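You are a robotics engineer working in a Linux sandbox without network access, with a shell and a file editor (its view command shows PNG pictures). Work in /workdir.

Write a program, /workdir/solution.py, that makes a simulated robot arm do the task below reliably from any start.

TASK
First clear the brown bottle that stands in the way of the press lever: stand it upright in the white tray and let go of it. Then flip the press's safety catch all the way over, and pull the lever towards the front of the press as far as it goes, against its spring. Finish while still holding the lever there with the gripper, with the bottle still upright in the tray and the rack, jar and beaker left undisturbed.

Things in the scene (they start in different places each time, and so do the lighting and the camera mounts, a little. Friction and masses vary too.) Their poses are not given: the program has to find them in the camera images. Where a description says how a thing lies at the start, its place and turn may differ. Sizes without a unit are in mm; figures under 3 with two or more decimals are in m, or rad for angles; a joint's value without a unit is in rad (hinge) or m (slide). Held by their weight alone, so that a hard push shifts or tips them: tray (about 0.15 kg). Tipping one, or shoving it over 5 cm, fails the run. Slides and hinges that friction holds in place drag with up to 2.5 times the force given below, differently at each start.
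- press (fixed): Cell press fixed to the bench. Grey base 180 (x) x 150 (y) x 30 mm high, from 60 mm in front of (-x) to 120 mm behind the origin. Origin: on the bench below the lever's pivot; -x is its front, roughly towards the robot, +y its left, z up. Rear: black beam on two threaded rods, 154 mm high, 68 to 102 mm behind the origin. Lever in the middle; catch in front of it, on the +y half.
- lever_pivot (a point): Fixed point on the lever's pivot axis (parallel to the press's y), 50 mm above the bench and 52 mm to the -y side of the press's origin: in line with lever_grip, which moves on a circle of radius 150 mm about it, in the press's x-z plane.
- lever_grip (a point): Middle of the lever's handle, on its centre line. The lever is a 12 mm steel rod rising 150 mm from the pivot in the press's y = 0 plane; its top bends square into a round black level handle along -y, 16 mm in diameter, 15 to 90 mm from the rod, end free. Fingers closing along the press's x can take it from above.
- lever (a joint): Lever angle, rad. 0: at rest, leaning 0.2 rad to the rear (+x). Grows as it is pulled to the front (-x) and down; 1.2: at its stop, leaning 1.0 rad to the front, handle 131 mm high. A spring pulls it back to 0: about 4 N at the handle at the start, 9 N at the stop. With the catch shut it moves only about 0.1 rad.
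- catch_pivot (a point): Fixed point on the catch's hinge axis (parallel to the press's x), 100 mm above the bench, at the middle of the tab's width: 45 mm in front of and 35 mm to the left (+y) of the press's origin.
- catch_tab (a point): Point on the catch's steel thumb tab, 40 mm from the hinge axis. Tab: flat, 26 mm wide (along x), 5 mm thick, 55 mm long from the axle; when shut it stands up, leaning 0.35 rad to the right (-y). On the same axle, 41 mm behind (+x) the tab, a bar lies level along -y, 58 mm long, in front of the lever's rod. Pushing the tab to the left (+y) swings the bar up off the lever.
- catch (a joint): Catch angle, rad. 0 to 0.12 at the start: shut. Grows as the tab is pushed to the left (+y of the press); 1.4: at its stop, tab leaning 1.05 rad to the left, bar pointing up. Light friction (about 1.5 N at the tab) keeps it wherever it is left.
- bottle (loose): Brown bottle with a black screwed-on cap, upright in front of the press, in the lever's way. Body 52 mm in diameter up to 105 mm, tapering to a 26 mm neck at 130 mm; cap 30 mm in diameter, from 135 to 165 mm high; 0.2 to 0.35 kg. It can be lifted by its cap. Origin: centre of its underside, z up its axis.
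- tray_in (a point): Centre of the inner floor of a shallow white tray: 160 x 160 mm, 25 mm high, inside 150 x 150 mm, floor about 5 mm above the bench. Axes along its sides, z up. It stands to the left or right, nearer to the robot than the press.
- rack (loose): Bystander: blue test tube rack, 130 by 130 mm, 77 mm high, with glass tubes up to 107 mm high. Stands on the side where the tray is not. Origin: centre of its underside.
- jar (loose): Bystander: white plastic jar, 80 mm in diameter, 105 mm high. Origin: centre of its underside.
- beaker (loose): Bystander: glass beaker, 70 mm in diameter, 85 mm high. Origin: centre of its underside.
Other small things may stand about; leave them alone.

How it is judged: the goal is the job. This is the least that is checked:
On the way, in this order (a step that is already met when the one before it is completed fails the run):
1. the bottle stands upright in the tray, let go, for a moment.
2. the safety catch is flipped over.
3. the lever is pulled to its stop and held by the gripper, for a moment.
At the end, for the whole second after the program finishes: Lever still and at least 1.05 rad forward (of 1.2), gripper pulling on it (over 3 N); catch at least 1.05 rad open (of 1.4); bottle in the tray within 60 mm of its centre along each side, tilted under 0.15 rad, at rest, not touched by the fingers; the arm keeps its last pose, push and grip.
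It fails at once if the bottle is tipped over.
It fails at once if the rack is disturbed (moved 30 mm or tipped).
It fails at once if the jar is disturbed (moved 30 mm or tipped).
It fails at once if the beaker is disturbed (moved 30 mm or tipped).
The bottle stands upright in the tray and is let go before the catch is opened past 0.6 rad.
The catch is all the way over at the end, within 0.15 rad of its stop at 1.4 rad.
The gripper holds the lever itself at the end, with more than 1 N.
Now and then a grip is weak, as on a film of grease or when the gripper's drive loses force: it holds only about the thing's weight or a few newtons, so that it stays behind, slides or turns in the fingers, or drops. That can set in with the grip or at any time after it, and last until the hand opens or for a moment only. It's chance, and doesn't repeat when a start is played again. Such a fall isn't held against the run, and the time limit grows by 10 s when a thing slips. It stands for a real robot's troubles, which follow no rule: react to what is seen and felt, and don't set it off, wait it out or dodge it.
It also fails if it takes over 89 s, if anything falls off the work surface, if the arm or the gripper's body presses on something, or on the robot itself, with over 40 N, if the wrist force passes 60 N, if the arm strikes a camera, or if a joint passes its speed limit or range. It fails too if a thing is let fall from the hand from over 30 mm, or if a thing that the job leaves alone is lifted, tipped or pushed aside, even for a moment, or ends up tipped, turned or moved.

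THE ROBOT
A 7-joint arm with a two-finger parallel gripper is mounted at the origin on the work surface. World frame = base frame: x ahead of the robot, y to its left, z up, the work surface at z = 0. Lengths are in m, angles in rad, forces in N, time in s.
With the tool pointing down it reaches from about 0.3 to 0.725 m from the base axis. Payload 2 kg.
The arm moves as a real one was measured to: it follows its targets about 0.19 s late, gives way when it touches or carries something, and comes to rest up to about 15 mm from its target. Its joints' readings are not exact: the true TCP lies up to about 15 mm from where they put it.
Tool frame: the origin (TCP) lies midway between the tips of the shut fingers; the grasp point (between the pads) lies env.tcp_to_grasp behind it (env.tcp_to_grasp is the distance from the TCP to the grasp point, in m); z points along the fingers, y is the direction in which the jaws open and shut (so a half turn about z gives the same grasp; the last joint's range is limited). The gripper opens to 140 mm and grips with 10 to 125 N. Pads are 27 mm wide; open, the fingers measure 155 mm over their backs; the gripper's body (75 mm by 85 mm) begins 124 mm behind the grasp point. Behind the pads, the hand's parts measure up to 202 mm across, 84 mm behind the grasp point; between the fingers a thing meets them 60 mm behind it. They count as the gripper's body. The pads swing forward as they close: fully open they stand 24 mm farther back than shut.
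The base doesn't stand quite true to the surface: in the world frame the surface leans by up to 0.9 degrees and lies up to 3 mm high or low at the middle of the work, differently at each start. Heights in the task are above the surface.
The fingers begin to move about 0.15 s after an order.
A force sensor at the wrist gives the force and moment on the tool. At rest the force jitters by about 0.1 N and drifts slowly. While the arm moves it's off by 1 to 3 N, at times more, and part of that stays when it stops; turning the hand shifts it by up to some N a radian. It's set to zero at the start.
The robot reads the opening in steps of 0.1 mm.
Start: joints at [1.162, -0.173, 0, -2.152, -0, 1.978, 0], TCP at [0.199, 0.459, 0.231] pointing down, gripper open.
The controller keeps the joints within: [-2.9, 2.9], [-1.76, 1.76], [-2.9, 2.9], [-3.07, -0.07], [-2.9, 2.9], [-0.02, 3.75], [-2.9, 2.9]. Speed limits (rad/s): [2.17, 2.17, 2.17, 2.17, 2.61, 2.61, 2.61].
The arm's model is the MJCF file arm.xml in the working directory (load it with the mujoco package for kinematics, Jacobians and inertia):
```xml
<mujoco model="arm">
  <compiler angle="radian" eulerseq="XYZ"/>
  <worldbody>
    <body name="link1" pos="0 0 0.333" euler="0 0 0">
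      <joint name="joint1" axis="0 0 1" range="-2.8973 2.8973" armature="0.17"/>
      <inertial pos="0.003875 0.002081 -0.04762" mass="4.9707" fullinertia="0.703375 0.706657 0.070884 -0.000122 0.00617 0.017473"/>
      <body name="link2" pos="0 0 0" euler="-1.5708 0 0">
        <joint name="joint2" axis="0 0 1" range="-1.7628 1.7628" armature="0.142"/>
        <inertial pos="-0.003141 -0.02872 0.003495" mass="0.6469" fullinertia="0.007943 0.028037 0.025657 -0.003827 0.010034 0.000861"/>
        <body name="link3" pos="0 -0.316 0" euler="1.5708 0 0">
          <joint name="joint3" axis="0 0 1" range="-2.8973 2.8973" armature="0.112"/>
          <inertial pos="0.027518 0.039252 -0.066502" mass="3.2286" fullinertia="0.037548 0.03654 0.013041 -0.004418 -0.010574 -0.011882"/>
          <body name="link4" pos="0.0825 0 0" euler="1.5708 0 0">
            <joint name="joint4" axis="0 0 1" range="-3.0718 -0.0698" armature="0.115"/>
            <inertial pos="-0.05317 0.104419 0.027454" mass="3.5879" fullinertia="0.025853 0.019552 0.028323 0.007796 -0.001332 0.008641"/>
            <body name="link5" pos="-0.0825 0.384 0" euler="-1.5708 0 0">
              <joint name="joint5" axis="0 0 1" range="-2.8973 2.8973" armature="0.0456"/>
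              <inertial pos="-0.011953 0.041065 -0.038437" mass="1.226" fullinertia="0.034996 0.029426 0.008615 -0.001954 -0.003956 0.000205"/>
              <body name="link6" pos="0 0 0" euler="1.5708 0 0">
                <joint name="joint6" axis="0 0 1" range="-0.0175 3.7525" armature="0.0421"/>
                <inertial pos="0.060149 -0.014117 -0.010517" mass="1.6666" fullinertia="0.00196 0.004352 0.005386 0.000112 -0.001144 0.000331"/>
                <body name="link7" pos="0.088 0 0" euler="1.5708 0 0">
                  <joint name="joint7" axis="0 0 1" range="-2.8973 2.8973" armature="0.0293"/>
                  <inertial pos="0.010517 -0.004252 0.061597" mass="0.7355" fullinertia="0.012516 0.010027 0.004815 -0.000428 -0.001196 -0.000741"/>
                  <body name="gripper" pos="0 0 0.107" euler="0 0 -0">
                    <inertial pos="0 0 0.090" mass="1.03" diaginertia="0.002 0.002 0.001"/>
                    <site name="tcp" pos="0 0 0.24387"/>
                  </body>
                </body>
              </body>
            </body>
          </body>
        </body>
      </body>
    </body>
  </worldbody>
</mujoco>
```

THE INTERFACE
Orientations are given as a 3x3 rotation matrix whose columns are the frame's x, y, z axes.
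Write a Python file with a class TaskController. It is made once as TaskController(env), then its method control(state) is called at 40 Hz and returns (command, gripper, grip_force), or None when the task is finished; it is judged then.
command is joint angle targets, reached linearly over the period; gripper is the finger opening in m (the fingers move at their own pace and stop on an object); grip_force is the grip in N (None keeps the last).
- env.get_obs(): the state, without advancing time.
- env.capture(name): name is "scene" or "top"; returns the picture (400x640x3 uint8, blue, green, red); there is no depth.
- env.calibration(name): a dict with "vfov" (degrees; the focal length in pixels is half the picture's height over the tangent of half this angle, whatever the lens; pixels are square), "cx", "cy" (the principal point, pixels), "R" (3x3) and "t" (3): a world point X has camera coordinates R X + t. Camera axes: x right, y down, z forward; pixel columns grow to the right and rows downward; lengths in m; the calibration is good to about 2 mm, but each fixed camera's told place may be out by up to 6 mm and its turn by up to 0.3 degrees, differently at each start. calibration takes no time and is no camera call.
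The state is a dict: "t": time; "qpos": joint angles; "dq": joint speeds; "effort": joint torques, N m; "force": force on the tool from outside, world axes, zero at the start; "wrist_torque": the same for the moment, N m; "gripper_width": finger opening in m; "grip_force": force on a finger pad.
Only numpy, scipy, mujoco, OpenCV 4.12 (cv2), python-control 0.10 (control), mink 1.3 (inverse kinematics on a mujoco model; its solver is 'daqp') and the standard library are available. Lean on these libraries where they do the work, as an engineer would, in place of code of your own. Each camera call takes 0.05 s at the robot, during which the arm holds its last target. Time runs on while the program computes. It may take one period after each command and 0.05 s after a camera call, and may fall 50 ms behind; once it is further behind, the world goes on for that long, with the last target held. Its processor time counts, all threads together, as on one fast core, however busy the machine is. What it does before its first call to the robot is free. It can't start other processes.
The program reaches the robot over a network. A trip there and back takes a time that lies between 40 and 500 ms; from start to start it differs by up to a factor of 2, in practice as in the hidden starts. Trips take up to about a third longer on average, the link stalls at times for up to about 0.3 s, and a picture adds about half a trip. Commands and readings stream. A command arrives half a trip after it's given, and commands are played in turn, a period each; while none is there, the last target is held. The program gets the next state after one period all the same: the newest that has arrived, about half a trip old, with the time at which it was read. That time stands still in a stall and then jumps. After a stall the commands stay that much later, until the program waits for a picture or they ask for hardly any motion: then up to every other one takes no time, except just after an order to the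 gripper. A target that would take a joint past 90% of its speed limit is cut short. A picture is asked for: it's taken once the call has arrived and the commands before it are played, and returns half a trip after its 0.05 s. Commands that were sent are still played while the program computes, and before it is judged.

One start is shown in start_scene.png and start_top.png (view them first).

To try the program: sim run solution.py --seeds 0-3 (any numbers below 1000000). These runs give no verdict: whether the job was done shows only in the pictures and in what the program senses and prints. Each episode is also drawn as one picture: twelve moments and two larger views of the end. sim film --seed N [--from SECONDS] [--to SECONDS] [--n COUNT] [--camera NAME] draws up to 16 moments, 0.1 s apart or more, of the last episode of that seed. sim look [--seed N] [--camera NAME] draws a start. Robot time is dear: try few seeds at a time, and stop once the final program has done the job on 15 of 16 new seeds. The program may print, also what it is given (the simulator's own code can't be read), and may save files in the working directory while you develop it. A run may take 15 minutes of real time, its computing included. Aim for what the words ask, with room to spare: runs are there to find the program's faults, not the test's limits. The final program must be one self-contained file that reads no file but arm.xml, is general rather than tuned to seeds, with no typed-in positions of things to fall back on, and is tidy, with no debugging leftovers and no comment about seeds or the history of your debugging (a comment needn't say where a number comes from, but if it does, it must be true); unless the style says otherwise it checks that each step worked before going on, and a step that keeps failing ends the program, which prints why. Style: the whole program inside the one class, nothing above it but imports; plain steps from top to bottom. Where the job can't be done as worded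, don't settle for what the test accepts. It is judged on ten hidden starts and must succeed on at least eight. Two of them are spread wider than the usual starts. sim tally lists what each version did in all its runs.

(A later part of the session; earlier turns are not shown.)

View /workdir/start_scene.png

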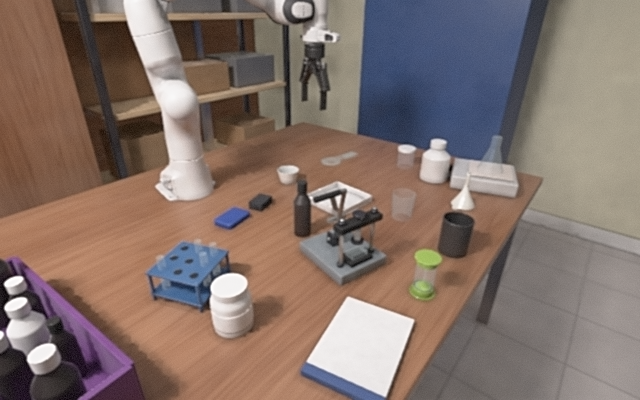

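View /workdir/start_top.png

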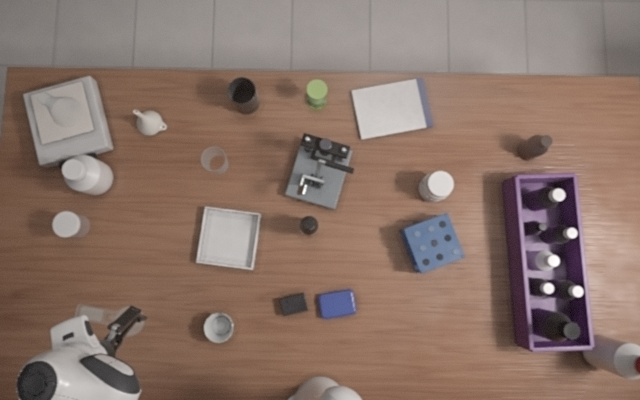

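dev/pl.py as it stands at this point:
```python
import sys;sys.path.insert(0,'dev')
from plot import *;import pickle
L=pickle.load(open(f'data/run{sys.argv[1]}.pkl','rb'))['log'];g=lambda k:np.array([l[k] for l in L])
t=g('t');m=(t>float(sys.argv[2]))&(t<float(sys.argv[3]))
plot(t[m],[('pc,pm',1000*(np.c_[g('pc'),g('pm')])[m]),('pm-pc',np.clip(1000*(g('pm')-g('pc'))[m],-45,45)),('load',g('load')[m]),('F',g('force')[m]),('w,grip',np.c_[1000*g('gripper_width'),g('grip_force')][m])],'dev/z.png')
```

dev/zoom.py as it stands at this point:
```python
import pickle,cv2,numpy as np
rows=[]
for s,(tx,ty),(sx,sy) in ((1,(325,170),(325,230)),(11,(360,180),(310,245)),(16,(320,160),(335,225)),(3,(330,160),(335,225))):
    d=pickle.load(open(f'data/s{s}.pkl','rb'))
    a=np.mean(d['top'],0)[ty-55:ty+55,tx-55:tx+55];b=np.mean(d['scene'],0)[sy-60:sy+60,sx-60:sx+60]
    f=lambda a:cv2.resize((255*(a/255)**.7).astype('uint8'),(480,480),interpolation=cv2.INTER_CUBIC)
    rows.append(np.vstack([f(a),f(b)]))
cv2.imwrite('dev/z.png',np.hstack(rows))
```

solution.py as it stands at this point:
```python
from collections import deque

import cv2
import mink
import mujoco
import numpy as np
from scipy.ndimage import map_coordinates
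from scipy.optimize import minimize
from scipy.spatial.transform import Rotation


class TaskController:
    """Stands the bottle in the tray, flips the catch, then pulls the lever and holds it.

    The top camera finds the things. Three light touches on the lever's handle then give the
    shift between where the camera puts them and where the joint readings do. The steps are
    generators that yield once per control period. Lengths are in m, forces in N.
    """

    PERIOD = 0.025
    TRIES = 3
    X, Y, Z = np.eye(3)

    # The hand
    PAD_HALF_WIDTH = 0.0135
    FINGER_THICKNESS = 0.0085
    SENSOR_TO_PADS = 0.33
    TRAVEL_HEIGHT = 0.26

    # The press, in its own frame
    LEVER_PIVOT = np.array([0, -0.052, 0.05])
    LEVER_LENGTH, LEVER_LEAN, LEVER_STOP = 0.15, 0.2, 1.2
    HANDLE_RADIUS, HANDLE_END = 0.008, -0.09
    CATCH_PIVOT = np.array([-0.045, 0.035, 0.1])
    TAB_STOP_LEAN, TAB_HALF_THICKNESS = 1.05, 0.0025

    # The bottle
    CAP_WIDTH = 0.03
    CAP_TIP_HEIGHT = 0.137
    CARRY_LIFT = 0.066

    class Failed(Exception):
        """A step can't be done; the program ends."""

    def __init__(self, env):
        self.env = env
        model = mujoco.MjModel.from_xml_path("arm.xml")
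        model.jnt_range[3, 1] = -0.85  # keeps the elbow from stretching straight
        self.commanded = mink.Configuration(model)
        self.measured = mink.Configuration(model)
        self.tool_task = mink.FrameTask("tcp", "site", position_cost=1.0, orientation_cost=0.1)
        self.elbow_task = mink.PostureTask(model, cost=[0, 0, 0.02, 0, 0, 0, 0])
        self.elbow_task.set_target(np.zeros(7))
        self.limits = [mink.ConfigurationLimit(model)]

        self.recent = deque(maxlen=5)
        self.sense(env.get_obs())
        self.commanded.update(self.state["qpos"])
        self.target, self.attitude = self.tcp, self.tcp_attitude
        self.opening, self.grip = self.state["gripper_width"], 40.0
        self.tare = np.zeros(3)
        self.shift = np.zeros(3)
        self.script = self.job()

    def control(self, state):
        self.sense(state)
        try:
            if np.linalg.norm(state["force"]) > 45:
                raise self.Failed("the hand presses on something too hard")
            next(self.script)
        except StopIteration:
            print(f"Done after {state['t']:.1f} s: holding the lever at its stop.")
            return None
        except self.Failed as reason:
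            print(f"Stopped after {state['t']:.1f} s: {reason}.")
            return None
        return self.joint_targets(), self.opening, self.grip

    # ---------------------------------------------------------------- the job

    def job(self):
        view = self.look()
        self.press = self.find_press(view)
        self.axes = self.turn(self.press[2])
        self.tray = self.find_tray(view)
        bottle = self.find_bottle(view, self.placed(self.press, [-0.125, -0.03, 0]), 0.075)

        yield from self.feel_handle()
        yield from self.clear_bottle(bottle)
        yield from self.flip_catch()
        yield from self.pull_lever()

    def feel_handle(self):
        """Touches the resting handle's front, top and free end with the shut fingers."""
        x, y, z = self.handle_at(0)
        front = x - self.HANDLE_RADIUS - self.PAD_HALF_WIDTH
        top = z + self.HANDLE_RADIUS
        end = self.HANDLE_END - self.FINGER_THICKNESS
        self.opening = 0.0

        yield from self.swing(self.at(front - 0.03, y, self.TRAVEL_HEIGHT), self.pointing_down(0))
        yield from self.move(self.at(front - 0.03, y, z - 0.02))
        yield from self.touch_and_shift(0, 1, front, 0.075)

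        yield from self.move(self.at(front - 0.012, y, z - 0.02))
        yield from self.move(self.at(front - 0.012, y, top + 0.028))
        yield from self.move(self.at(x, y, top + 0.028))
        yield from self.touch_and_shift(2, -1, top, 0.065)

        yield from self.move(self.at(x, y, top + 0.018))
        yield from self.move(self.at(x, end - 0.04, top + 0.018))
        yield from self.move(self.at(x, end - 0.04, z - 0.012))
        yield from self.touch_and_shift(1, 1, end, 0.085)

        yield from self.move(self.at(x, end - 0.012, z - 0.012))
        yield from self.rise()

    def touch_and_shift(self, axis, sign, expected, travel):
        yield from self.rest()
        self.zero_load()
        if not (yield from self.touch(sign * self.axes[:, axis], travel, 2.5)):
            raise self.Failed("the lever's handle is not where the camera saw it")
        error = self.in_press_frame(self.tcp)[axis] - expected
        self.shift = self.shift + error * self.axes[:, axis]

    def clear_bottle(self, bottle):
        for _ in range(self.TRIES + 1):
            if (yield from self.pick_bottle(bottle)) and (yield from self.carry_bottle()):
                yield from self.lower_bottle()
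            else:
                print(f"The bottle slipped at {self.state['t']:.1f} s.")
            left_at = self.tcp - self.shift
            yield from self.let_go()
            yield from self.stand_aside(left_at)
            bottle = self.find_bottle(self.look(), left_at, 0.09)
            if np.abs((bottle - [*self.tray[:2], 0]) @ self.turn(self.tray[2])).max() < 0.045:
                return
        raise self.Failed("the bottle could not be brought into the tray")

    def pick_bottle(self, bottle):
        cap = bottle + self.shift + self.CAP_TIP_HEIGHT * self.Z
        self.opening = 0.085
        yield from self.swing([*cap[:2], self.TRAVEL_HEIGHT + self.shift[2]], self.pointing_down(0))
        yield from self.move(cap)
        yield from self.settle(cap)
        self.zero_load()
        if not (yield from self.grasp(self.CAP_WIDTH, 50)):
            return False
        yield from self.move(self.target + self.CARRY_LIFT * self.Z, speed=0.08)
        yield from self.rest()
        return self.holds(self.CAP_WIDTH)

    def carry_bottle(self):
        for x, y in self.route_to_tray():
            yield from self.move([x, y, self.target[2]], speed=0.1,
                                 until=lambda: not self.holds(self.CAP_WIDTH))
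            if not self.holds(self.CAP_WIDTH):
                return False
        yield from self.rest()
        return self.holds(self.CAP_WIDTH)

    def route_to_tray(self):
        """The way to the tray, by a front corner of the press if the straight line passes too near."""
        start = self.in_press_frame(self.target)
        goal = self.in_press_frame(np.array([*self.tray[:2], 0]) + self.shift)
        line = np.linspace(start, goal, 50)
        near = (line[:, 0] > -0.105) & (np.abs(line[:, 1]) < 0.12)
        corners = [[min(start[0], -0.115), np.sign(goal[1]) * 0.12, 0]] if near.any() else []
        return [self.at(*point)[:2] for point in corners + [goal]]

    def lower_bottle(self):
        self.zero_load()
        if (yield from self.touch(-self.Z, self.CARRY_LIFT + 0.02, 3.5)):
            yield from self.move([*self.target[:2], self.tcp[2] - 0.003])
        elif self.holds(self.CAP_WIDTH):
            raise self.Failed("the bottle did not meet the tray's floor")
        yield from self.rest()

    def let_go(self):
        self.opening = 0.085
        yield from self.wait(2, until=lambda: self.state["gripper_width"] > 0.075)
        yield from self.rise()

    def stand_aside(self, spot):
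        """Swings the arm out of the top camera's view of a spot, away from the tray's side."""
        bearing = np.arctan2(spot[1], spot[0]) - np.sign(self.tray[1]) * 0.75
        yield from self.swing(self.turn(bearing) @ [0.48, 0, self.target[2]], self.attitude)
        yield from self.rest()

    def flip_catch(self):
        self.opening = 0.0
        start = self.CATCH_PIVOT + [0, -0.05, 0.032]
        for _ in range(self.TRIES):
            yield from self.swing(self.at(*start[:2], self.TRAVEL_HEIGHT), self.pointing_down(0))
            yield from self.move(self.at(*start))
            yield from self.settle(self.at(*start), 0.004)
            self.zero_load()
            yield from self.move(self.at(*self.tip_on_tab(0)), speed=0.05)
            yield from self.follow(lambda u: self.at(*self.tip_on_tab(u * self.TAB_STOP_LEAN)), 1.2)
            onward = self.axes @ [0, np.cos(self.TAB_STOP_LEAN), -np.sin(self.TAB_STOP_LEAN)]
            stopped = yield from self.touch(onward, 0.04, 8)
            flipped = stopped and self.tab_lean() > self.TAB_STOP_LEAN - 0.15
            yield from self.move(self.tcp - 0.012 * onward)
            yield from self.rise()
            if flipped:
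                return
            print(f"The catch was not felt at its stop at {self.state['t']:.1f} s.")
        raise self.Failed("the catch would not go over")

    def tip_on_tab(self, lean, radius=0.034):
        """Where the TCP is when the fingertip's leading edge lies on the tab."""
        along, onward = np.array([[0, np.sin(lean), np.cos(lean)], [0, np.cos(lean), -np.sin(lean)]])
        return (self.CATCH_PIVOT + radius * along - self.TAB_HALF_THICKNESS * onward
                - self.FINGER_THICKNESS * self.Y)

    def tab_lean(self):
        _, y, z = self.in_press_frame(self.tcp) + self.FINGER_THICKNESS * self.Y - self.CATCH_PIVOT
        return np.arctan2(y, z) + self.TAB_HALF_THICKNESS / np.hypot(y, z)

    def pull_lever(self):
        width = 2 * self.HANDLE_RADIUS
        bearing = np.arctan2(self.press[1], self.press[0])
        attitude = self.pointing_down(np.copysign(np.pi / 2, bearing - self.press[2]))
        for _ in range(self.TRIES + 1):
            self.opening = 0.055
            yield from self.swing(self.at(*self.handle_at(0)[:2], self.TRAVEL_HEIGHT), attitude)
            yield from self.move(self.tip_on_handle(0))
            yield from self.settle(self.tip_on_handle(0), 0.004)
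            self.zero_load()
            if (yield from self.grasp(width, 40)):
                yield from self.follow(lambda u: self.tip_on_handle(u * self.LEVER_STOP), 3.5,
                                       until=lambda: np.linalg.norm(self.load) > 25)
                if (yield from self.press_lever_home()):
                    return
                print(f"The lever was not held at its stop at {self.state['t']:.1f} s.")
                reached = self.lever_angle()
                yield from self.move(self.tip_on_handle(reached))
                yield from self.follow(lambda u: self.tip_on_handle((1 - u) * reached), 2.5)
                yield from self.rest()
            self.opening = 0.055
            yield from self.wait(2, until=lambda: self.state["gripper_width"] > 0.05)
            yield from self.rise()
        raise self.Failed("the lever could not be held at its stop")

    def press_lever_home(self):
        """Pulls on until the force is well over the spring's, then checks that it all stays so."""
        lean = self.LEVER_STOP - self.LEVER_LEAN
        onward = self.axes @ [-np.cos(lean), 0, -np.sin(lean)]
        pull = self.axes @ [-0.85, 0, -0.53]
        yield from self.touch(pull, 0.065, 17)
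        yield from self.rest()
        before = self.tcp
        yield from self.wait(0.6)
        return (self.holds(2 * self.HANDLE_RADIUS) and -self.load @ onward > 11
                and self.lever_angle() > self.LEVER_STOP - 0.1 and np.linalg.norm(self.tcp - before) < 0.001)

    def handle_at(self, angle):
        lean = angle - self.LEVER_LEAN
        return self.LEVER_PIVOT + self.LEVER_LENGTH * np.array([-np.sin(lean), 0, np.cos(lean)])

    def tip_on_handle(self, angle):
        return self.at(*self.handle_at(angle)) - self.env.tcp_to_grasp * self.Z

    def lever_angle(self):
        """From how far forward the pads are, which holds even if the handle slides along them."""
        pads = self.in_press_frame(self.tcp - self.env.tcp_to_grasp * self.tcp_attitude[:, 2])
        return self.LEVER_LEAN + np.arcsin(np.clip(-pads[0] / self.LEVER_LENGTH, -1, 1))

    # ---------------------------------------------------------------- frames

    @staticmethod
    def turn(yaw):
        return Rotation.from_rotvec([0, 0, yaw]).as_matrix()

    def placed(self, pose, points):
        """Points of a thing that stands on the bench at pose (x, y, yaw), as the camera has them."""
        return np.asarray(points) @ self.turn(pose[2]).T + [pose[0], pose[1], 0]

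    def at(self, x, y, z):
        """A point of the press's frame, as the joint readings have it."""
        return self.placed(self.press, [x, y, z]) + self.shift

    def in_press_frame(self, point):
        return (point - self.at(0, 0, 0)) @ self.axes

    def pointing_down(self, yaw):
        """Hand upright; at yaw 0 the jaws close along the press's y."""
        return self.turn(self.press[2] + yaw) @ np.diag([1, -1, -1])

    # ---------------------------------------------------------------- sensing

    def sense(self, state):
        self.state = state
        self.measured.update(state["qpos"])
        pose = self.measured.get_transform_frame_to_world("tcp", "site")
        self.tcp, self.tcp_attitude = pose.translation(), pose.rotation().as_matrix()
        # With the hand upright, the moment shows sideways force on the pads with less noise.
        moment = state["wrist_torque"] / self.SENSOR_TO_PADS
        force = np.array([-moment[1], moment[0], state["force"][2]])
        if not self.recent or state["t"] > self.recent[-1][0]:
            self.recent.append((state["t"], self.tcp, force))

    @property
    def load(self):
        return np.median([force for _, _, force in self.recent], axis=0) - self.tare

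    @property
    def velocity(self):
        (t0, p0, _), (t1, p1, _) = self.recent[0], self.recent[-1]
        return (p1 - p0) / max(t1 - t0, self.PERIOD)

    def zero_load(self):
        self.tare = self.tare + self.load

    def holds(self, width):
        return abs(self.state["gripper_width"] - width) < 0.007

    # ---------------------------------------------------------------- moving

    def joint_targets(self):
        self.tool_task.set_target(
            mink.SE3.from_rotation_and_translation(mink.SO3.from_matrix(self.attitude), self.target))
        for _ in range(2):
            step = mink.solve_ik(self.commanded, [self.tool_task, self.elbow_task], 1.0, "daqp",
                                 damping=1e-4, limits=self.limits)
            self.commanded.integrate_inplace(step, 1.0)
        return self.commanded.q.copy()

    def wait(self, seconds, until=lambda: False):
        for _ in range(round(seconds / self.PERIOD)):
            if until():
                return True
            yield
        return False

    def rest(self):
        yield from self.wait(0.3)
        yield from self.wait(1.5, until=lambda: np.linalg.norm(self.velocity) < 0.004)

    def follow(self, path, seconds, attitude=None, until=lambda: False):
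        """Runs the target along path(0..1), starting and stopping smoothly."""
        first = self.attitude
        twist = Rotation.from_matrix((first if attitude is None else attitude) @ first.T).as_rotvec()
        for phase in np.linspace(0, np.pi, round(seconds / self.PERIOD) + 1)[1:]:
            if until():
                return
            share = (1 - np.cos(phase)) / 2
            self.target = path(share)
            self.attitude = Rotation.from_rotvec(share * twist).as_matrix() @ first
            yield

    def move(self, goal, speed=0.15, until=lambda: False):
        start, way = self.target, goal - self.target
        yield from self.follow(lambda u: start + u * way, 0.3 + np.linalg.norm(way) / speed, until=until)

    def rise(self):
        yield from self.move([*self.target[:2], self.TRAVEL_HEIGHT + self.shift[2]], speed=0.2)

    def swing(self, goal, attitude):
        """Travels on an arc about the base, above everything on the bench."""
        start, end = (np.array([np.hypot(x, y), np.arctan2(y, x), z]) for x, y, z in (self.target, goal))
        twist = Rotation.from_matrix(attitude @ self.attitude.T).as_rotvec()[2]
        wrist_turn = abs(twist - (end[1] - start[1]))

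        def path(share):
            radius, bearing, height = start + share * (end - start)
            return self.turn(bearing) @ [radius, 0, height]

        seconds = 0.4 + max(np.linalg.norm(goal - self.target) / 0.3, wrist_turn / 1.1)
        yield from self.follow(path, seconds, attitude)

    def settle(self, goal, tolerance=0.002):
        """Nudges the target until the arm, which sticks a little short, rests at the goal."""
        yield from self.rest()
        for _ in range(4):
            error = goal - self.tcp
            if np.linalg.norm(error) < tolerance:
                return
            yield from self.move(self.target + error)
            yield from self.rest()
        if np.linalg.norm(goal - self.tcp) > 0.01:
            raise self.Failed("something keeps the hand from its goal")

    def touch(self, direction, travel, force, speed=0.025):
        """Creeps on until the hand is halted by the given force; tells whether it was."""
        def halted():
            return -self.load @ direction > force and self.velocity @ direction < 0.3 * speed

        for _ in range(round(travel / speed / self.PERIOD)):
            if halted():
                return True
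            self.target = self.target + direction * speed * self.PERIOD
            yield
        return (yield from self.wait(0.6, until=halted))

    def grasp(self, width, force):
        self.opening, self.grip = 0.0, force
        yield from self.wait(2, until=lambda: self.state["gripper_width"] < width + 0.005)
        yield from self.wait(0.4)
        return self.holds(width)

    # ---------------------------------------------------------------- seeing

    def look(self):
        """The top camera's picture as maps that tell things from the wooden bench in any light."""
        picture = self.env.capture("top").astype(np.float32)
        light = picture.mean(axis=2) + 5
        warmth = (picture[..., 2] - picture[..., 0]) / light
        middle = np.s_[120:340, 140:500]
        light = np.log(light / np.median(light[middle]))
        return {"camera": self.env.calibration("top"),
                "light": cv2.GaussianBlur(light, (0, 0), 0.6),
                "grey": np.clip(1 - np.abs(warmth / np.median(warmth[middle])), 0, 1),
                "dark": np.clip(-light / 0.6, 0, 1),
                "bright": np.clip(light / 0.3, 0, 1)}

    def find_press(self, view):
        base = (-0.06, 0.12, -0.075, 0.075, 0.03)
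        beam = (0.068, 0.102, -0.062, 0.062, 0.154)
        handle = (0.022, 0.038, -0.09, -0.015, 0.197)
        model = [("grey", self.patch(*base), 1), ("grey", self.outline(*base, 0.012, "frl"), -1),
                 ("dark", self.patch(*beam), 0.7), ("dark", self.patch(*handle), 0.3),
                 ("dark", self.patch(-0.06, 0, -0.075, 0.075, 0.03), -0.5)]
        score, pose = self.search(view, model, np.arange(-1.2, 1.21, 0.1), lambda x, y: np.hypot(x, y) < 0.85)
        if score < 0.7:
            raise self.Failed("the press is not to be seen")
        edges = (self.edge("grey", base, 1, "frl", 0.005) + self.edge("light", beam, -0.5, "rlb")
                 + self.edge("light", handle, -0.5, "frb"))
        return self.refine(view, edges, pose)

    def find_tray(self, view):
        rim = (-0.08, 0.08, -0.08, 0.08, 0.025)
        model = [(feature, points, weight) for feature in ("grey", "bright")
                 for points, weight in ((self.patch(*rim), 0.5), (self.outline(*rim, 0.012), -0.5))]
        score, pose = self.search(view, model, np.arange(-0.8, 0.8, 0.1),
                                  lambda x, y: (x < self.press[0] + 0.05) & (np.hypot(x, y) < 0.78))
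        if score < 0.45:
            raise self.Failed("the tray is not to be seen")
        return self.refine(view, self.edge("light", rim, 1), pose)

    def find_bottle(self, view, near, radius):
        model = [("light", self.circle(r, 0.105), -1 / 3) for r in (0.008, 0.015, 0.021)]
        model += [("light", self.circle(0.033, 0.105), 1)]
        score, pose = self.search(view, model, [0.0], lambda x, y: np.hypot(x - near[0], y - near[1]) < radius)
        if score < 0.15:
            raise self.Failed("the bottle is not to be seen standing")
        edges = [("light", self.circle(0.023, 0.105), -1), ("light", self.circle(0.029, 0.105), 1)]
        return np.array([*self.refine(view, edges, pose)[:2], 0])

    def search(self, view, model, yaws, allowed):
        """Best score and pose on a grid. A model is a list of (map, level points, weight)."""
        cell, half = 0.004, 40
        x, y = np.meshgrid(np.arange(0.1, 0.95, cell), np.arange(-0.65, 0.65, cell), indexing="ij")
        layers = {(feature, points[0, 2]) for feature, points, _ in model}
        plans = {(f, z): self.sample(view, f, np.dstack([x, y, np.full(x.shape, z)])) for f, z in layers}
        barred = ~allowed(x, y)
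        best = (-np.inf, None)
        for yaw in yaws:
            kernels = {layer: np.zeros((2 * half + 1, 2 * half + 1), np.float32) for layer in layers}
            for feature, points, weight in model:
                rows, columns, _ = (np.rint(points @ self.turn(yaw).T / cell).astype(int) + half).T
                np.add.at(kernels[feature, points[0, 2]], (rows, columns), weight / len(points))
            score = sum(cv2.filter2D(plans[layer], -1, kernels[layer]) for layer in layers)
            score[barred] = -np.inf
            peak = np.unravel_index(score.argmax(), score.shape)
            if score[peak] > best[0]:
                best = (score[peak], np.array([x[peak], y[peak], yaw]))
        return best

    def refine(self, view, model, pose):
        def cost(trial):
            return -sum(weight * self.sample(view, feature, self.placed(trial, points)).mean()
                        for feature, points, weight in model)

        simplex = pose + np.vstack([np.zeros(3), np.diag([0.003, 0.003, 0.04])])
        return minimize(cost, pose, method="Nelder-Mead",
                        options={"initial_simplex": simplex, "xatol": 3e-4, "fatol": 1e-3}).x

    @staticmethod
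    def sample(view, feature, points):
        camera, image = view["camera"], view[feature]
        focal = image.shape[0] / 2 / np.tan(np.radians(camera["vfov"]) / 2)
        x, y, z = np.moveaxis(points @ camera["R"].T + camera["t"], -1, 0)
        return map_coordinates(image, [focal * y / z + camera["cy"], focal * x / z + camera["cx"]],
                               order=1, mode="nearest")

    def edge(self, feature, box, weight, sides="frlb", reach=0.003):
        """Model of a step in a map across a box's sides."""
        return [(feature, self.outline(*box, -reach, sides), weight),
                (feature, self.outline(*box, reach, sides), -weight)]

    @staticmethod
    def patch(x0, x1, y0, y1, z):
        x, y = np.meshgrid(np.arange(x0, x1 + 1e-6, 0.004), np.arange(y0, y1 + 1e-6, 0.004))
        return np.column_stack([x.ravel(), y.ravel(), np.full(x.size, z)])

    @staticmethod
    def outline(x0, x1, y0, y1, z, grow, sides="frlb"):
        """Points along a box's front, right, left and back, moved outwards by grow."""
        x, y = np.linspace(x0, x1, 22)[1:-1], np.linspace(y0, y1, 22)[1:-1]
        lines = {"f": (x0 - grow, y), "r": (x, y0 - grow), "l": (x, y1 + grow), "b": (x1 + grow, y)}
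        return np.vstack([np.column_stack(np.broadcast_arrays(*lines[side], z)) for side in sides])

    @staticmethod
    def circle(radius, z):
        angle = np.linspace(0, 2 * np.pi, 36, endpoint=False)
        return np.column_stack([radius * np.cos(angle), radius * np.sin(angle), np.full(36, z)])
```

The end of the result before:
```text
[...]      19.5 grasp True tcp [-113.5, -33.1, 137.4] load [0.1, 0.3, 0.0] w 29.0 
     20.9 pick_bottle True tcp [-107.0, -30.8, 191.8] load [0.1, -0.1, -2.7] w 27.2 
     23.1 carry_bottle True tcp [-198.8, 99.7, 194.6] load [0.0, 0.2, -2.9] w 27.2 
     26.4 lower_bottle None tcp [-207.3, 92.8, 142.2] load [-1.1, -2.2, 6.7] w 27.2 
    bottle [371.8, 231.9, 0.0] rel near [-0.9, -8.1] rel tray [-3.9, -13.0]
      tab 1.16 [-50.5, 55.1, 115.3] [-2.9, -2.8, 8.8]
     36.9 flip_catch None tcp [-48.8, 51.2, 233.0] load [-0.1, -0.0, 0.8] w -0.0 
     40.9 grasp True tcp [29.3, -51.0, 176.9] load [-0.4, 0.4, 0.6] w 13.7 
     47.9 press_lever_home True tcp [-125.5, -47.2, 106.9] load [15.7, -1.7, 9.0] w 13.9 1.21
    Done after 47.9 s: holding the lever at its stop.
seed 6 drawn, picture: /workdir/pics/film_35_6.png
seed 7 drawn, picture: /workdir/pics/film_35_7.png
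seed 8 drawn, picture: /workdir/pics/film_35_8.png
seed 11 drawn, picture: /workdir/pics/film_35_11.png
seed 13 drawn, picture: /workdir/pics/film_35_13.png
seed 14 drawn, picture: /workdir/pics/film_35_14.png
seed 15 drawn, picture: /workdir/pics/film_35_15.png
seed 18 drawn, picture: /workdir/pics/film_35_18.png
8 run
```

```bash
cd /workdir; cat > dev/gf.py <<'E'
import pickle,numpy as np,sys
for k in sys.argv[1:]:
    L=pickle.load(open(f'data/run{k}.pkl','rb'))['log'];g=lambda k:np.array([l[k] for l in L])
    t,w,f=g('t'),g('gripper_width'),g('grip_force')
    m=(g('op')==0)&(w>.008)&(w<.034)&(f<30)
    print(k,'weak ticks',m.sum(),t[m].round(1).tolist()[::3],f[m].round(1).tolist()[::3], 'max gap',np.diff(t)[2:].max().round(2))
E
python dev/gf.py 0 1 2 6 7 8 11 13 14 15 18; python dev/pl.py 13 18.5 28; cp dev/z.png dev/z2.png; python dev/pl.py 18 18.5 28
```

View /workdir/dev/z2.png

```text
0 weak ticks 13 [1.1, 1.2, 32.0, 32.1, 42.8] [0.0, 0.0, 0.0, 0.0, 1.7] max gap 0.27
1 weak ticks 12 [1.5, 1.5, 32.9, 42.9] [0.0, 0.0, 0.0, 0.0] max gap 0.23
2 weak ticks 13 [1.2, 1.2, 33.3, 33.4, 44.4] [0.0, 0.0, 0.0, 0.0, 0.0] max gap 0.22
6 weak ticks 10 [1.2, 31.6, 31.7, 41.5] [0.0, 0.0, 0.0, 8.0] max gap 0.24
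7 weak ticks 19 [1.1, 1.2, 32.8, 32.9, 43.4, 43.4, 43.4] [0.0, 0.0, 0.0, 0.0, 0.0, 0.0, 0.0] max gap 0.27
8 weak ticks 14 [1.1, 1.2, 30.6, 30.7, 40.5] [0.0, 0.0, 0.0, 0.0, 0.0] max gap 0.25
11 weak ticks 13 [1.2, 1.2, 33.1, 33.2, 43.2] [0.0, 0.0, 0.0, 0.0, 2.7] max gap 0.17
13 weak ticks 30 [1.2, 1.3, 20.0, 20.1, 20.2, 20.2, 20.3, 20.4, 30.8, 41.2] [0.0, 0.0, 24.8, 23.4, 23.2, 23.0, 22.4, 21.1, 0.0, 0.0] max gap 0.28
14 weak ticks 12 [1.1, 1.2, 31.5, 42.4] [0.0, 0.0, 0.0, 0.0] max gap 0.18
15 weak ticks 12 [1.1, 1.2, 32.0, 42.1] [0.0, 0.0, 0.0, 0.0] max gap 0.28
18 weak ticks 34 [1.1, 1.2, 19.4, 19.5, 19.5, 19.6, 19.7, 19.8, 19.8, 30.2, 30.2, 40.5] [0.0, 0.0, 18.9, 16.0, 15.8, 15.8, 15.8, 15.8, 15.8, 0.0, 0.0, 2.8] max gap 0.27
```

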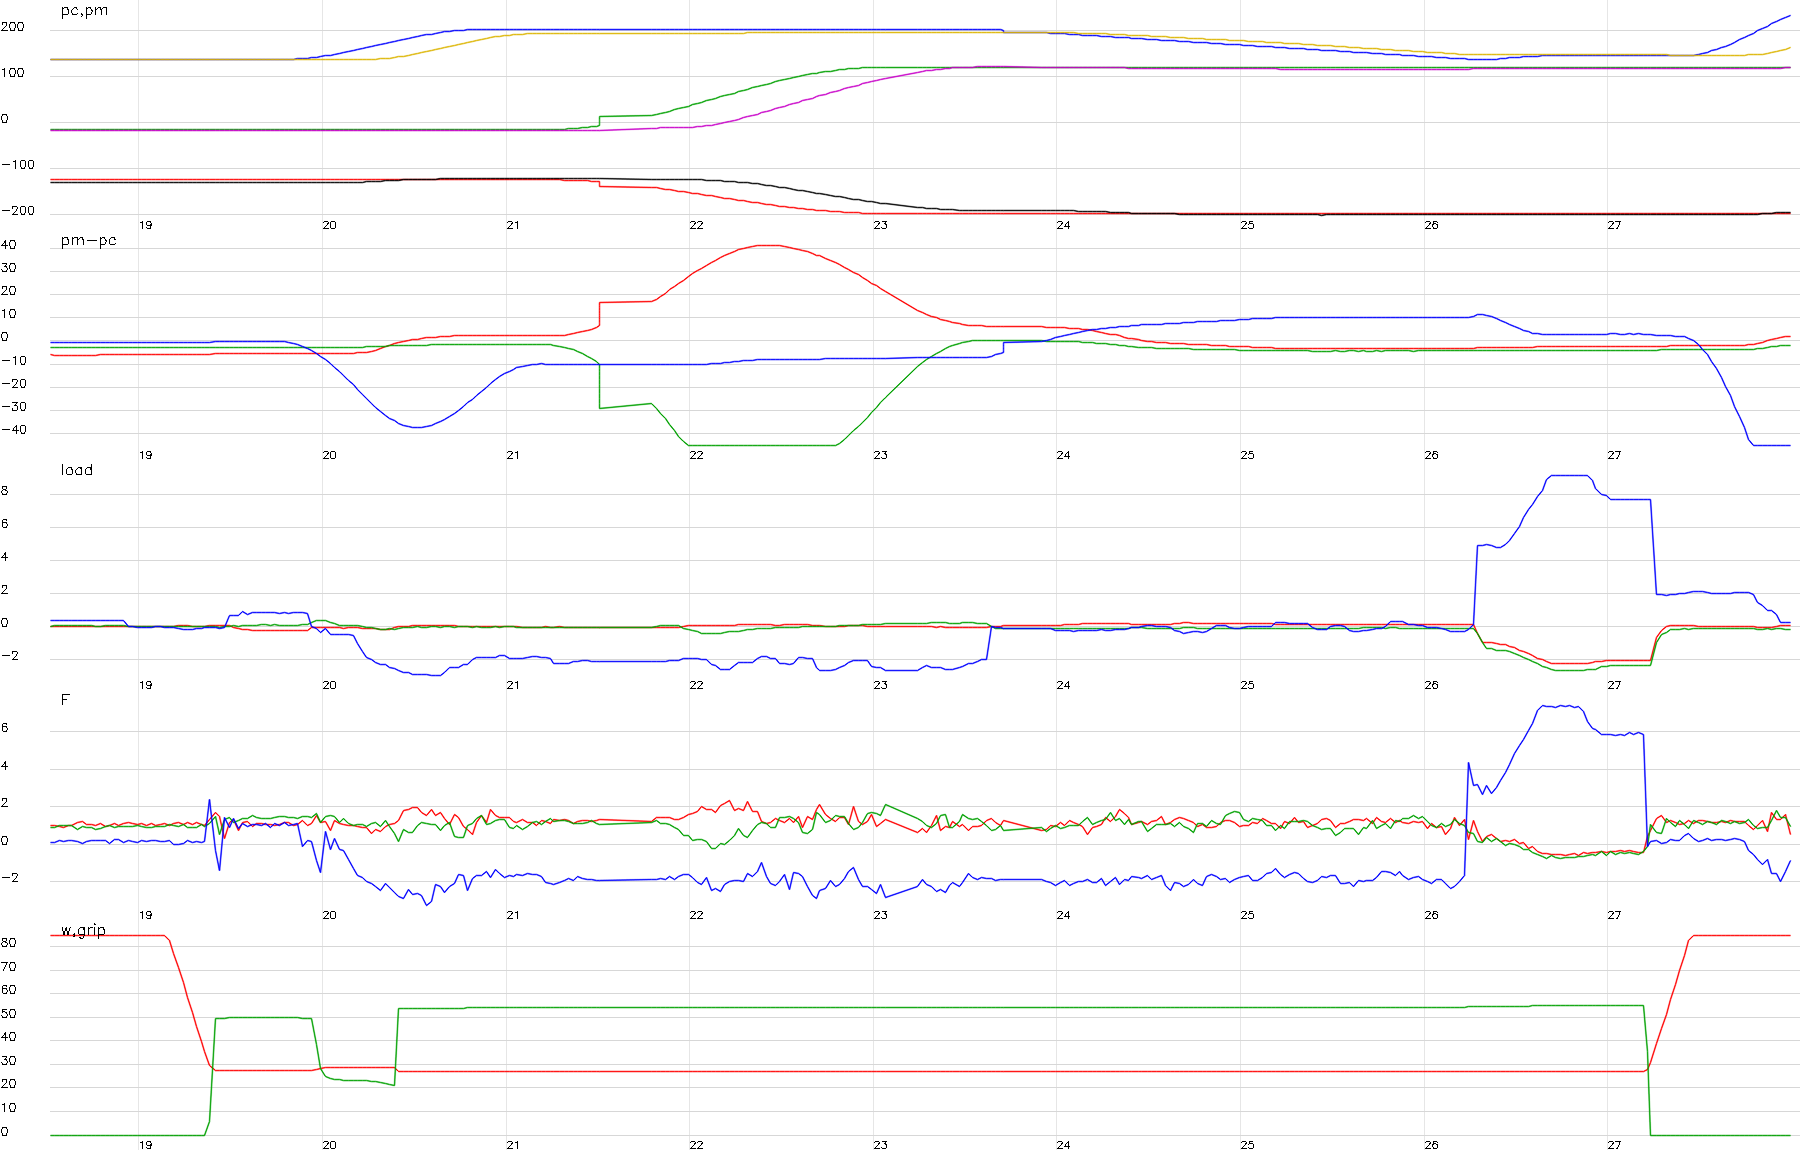

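```bash
cd /workdir; python - <<'E'
s=open('solution.py').read()
def between(a,b,new):
    global s
    i=s.index(a); j=s.index(b,i); s=s[:i]+new+s[j:]
def rep(a,b):
    global s
    assert s.count(a)==1,a
    s=s.replace(a,b)
rep('from scipy.ndimage import map_coordinates','from scipy.ndimage import distance_transform_edt, map_coordinates')
rep('''    CARRY_LIFT = 0.066
''','''    CARRY_LIFT = 0.066  # clears the tray's rim even if the cap slides to the fingertips

    # The grid on which the bench is mapped
    CELL = 0.004
    GRID = np.mgrid[0.1:0.95:CELL, -0.65:0.65:CELL]
''')
between('    def job(self):','    def feel_handle','''    def job(self):
        bottle = self.see(self.survey)
        yield from self.feel_handle()
        yield from self.clear_bottle(bottle)
        yield from self.flip_catch()
        yield from self.pull_lever()

    def survey(self, view):
        """Notes the press, the tray and the free room on the bench; returns the bottle's place."""
        self.press = self.find_press(view)
        self.axes = self.turn(self.press[2])
        self.tray = self.find_tray(view)
        levers_way = self.placed(self.press, self.handle_at(self.LEVER_STOP) + 0.015 * self.Y)
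        bottle = self.find_bottle(view, levers_way, 0.06)
        self.room = self.map_room(view, bottle)
        return bottle

''')
rep('travel, 2.5))','travel, 3))')
between('    def clear_bottle','    def let_go','''    def clear_bottle(self, bottle):
        for _ in range(self.TRIES):
            if (yield from self.pick_bottle(bottle)):
                yield from self.carry_bottle()
            if not self.grips(self.CAP_WIDTH):
                print(f"The grip on the bottle gave way at {self.state['t']:.1f} s.")
            if self.holds(self.CAP_WIDTH):
                yield from self.lower_bottle()
            left_at = self.tcp - self.shift
            yield from self.let_go()
            yield from self.stand_aside(left_at)
            bottle = self.see(self.find_standing_bottle, left_at)
            if self.off_tray_centre(bottle) < 0.05:
                return
        raise self.Failed("the bottle could not be brought into the tray")

    def pick_bottle(self, bottle):
        cap = bottle + self.shift + self.CAP_TIP_HEIGHT * self.Z
        self.opening = 0.085
        yield from self.swing([*cap[:2], self.TRAVEL_HEIGHT + self.shift[2]], self.pointing_down(0))
        yield from self.move(cap)
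        yield from self.settle(cap)
        self.zero_load()
        if not (yield from self.grasp(self.CAP_WIDTH, 50)):
            return False
        yield from self.move(self.target + self.CARRY_LIFT * self.Z, speed=0.08,
                             until=lambda: not self.grips(self.CAP_WIDTH))
        lifted = self.grips(self.CAP_WIDTH)
        yield from self.rest()
        return lifted and self.grips(self.CAP_WIDTH)

    def carry_bottle(self):
        """To above the tray; stops short if the bottle is lost, or is slipping over bare bench."""
        def must_stop():
            ahead = self.target - self.shift
            bare = self.off_tray_centre(ahead) > 0.125 and self.room_at(ahead) > 0.04
            return not self.holds(self.CAP_WIDTH) or (bare and not self.grips(self.CAP_WIDTH))

        route, length = self.route_to_tray()
        yield from self.follow(route, 0.3 + length / 0.11, until=must_stop)
        yield from self.wait(0.3, until=lambda: not self.grips(self.CAP_WIDTH))

    def route_to_tray(self):
        """The level curve to the tray that best trades its length against room for the bottle."""
        start = self.target
        goal = np.array([*(self.tray + self.shift)[:2], start[2]])
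        sideways = np.cross(self.Z, goal - start)

        def curve(bow):
            return lambda u: start + u * (goal - start) + 4 * u * (1 - u) * bow * sideways

        def cost_and_length(route):
            points = route(np.linspace(0, 1, 60)[:, None])
            length = np.linalg.norm(np.diff(points, axis=0), axis=1).sum()
            crowding = np.clip(0.07 - self.room_at(points - self.shift), 0, None) / 0.015
            return length * (1 + np.mean(crowding ** 2)), length

        route = min(map(curve, np.linspace(-0.4, 0.4, 17)), key=cost_and_length)
        return route, cost_and_length(route)[1]

    def lower_bottle(self):
        yield from self.touch(-self.Z, self.CARRY_LIFT + 0.025, 1.5, speed=0.035,
                              until=lambda: not self.holds(self.CAP_WIDTH))
        if self.holds(self.CAP_WIDTH):
            if self.load[2] < -1:
                raise self.Failed("the bottle found nothing to stand on")
            yield from self.move([*self.target[:2], self.tcp[2] + 0.002])
            yield from self.rest()

''')
rep('''            flipped = stopped and self.tab_lean() > self.TAB_STOP_LEAN - 0.15''','''            flipped = stopped and self.tab_lean() > self.TAB_STOP_LEAN - 0.1''')
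between('        for _ in range(self.TRIES + 1):\n            self.opening = 0.055','    def press_lever_home','''        for _ in range(self.TRIES):
            self.opening = 0.055
            yield from self.swing(self.at(*self.handle_at(0)[:2], self.TRAVEL_HEIGHT), attitude)
            yield from self.move(self.tip_on_handle(0))
            yield from self.settle(self.tip_on_handle(0), 0.004)
            self.zero_load()
            if (yield from self.grasp(width, 40)):
                yield from self.follow(lambda u: self.tip_on_handle(u * self.LEVER_STOP), 3.5,
                                       until=lambda: np.linalg.norm(self.load) > 28)
                if (yield from self.press_lever_home()):
                    return
                print(f"The lever was not held at its stop at {self.state['t']:.1f} s.")
                yield from self.ease_lever_back()
            yield from self.let_go(0.055)
        raise self.Failed("the lever could not be held at its stop")

''')
rep('''        return (self.holds(2 * self.HANDLE_RADIUS) and''','''        return (self.grips(2 * self.HANDLE_RADIUS) and''')
rep('''    def handle_at(self''','''    def ease_lever_back(self):
        def lost():
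            return self.state["gripper_width"] < self.HANDLE_RADIUS

        reached = np.clip(self.lever_angle(), 0, self.LEVER_STOP)
        yield from self.move(self.tip_on_handle(reached), until=lost)
        yield from self.follow(lambda u: self.tip_on_handle((1 - u) * reached), 2.5, until=lost)
        yield from self.rest()

    def handle_at(self''')
between('    def let_go','    def stand_aside','''    def let_go(self, opening):
        yield from self.open_to(opening)
        yield from self.rise()

''')
rep('yield from self.let_go()','yield from self.let_go(0.085)')
rep('''    def pointing_down''','''    def off_tray_centre(self, points):
        """The larger of the distances from the tray's centre along its two sides."""
        return np.abs((points[..., :2] - self.tray[:2]) @ self.turn(self.tray[2])[:2, :2]).max(axis=-1)

    def pointing_down''')
rep('''        return abs(self.state["gripper_width"] - width) < 0.007
''','''        """Something about this wide is between the fingers."""
        return abs(self.state["gripper_width"] - width) < 0.007

    def grips(self, width):
        """It is there, and squeezed about as hard as ordered."""
        return self.holds(width) and self.state["grip_force"] > 0.65 * self.grip
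''')
between('    def touch(self','    # ---------------------------------------------------------------- seeing','''    def touch(self, direction, travel, force, speed=0.025, until=lambda: False):
        """Creeps on until the hand is halted by the given force; tells whether it was."""
        def halted():
            return -self.load @ direction > force and self.velocity @ direction < 0.3 * speed

        for _ in range(round(travel / speed / self.PERIOD)):
            if halted() or until():
                return halted()
            self.target = self.target + direction * speed * self.PERIOD
            yield
        return (yield from self.wait(0.6, until=halted))

    def grasp(self, width, force):
        """Closes on a thing of this width, and takes hold anew if the grip is weak."""
        for _ in range(2):
            self.opening, self.grip = 0.0, force
            yield from self.wait(2, until=lambda: self.state["gripper_width"] < width + 0.005)
            yield from self.wait(0.4)
            if self.grips(width):
                return True
            print(f"No firm grip at {self.state['t']:.1f} s.")
            yield from self.open_to(width + 0.035)
        return False

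    def open_to(self, opening):
        self.opening = opening
        if not (yield from self.wait(2.5, until=lambda: self.state["gripper_width"] > opening - 0.008)):
            raise self.Failed("the gripper does not open")

''')
rep('''    def look(self):''','''    def see(self, find, *hints):
        """Runs a finder on fresh pictures until it succeeds."""
        for _ in range(self.TRIES - 1):
            with suppress(self.Failed):
                return find(self.look(), *hints)
        return find(self.look(), *hints)

    def look(self):''')
rep('from collections import deque\n','from collections import deque\nfrom contextlib import suppress\n')
rep('''        light = np.log(light / np.median(light[middle]))
''','''        light = np.log(light / np.median(light[middle]))
        warmth /= np.median(warmth[middle])
''')
rep('''                "grey": np.clip(1 - np.abs(warmth / np.median(warmth[middle])), 0, 1),
''','''                "warmth": cv2.GaussianBlur(warmth, (0, 0), 1.0),
                "grey": np.clip(1 - np.abs(warmth), 0, 1),
''')
rep('"the bottle is not to be seen standing"','"the bottle is not to be seen"')
between('    def search(','        barred','''    def find_standing_bottle(self, view, near):
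        """A lying bottle would be dark far out from the spot found, in some direction."""
        bottle = self.find_bottle(view, near, 0.06)
        inner, *outer = (self.sample(view, "light", bottle + self.circle(radius, 0.105))
                         for radius in (0.015, 0.045, 0.06, 0.075))
        if np.max(outer, axis=0).min() < inner.mean() + 0.08:
            raise self.Failed("the bottle is not standing")
        return bottle

    def map_room(self, view, bottle):
        """Each cell's distance from the nearest thing other than bench, bottle and tray."""
        x, y = self.GRID
        taken = (self.plan(view, "warmth", 0.06) < 0.7) | (np.hypot(x, y) < 0.25)
        taken &= self.off_tray_centre(np.dstack([x, y])) > 0.1
        taken &= np.hypot(x - bottle[0], y - bottle[1]) > 0.04
        return distance_transform_edt(~taken) * self.CELL

    def room_at(self, points):
        cells = (np.atleast_2d(points)[:, :2] - self.GRID[:, 0, 0]) / self.CELL
        return map_coordinates(self.room, cells.T, order=1).squeeze()

    def search(self, view, model, yaws, allowed):
        """Best score and pose on the grid. A model is a list of (map, level points, weight)."""
        x, y = self.GRID
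        half = 40
        layers = {(feature, points[0, 2]) for feature, points, _ in model}
        plans = {layer: self.plan(view, *layer) for layer in layers}
''')
rep('.T / cell)','.T / self.CELL)')
rep('''    @staticmethod
    def sample(''','''    def plan(self, view, feature, height):
        """A map as it falls on the grid at a height."""
        x, y = self.GRID
        return self.sample(view, feature, np.dstack([x, y, np.full(x.shape, height)]))

    @staticmethod
    def sample(''')
open('solution.py','w').write(s)
E
cat > dev/tv2.py <<'E'
import pickle,cv2,numpy as np,time,sys
sys.path.insert(0,'.')
import solution
class Env:
    def capture(s,n): return s.d[n][s.k]
    def calibration(s,n): return s.d[n+'_cal']
v=object.__new__(solution.TaskController); v.env=Env(); T=[]
for s in range(20):
    v.env.d=pickle.load(open(f'data/s{s}.pkl','rb')); v.env.k=1
    w=v.look(); b=v.survey(w); v.shift=np.zeros(3); v.target=b+[0,0,.2]
    inner,*outer=(v.sample(w,"light",b+v.circle(r,.105)) for r in (.015,.045,.06,.075))
    t=time.process_time(); r,l=v.route_to_tray(); t=time.process_time()-t; P=r(np.linspace(0,1,40)[:,None])
    print(s,b.round(3),'stand margin %.2f'%(np.max(outer,0).min()-inner.mean()),'len %.2f room %.3f t %.3f'%(l,v.room_at(P).min(),t))
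    im=cv2.cvtColor((np.clip(v.plan(w,'warmth',.06),0,1.3)*190).astype('uint8'),cv2.COLOR_GRAY2BGR); im[v.room==0,2]=255
    for p in P: c=((p[:2]-v.GRID[:,0,0])/v.CELL).astype(int); cv2.circle(im,(int(c[1]),int(c[0])),6,(0,160,0),1)
    T.append(im[::-1,::-1])
cv2.imwrite('dev/z.png',np.vstack([np.hstack(T[i*5:i*5+5]) for i in range(4)]))
E
python dev/tv2.py
```

View /workdir/dev/z.png

```text
0 [ 0.466 -0.108  0.   ] stand margin 0.14 len 0.28 room 0.048 t 0.001
1 [ 0.52  -0.076  0.   ] stand margin 0.34 len 0.38 room 0.057 t 0.001
2 [ 0.569 -0.021  0.   ] stand margin 0.30 len 0.30 room 0.052 t 0.002
3 [ 0.507 -0.011  0.   ] stand margin 0.18 len 0.25 room 0.061 t 0.002
4 [0.531 0.068 0.   ] stand margin 0.35 len 0.35 room 0.054 t 0.002
5 [ 0.465 -0.032  0.   ] stand margin 0.13 len 0.31 room 0.059 t 0.002
6 [ 0.45  -0.092  0.   ] stand margin 0.34 len 0.18 room 0.050 t 0.002
7 [0.493 0.034 0.   ] stand margin 0.29 len 0.31 room 0.058 t 0.002
8 [ 0.461 -0.026  0.   ] stand margin 0.15 len 0.18 room 0.050 t 0.002
9 [ 0.481 -0.035  0.   ] stand margin 0.32 len 0.32 room 0.052 t 0.002
10 [ 0.443 -0.     0.   ] stand margin 0.20 len 0.24 room 0.057 t 0.001
11 [0.456 0.005 0.   ] stand margin 0.07 len 0.30 room 0.059 t 0.001
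12 [0.495 0.116 0.   ] stand margin 0.05 len 0.28 room 0.060 t 0.001
13 [0.507 0.082 0.   ] stand margin 0.09 len 0.15 room 0.061 t 0.002
14 [0.565 0.033 0.   ] stand margin 0.28 len 0.20 room 0.052 t 0.002
15 [0.42  0.022 0.   ] stand margin 0.09 len 0.23 room 0.055 t 0.001
16 [ 0.549 -0.048  0.   ] stand margin 0.16 len 0.51 room 0.052 t 0.002
17 [0.455 0.024 0.   ] stand margin 0.16 len 0.29 room 0.061 t 0.002
18 [0.449 0.103 0.   ] stand margin 0.33 len 0.16 room 0.051 t 0.003
19 [0.476 0.098 0.   ] stand margin 0.26 len 0.31 room 0.061 t 0.001
```

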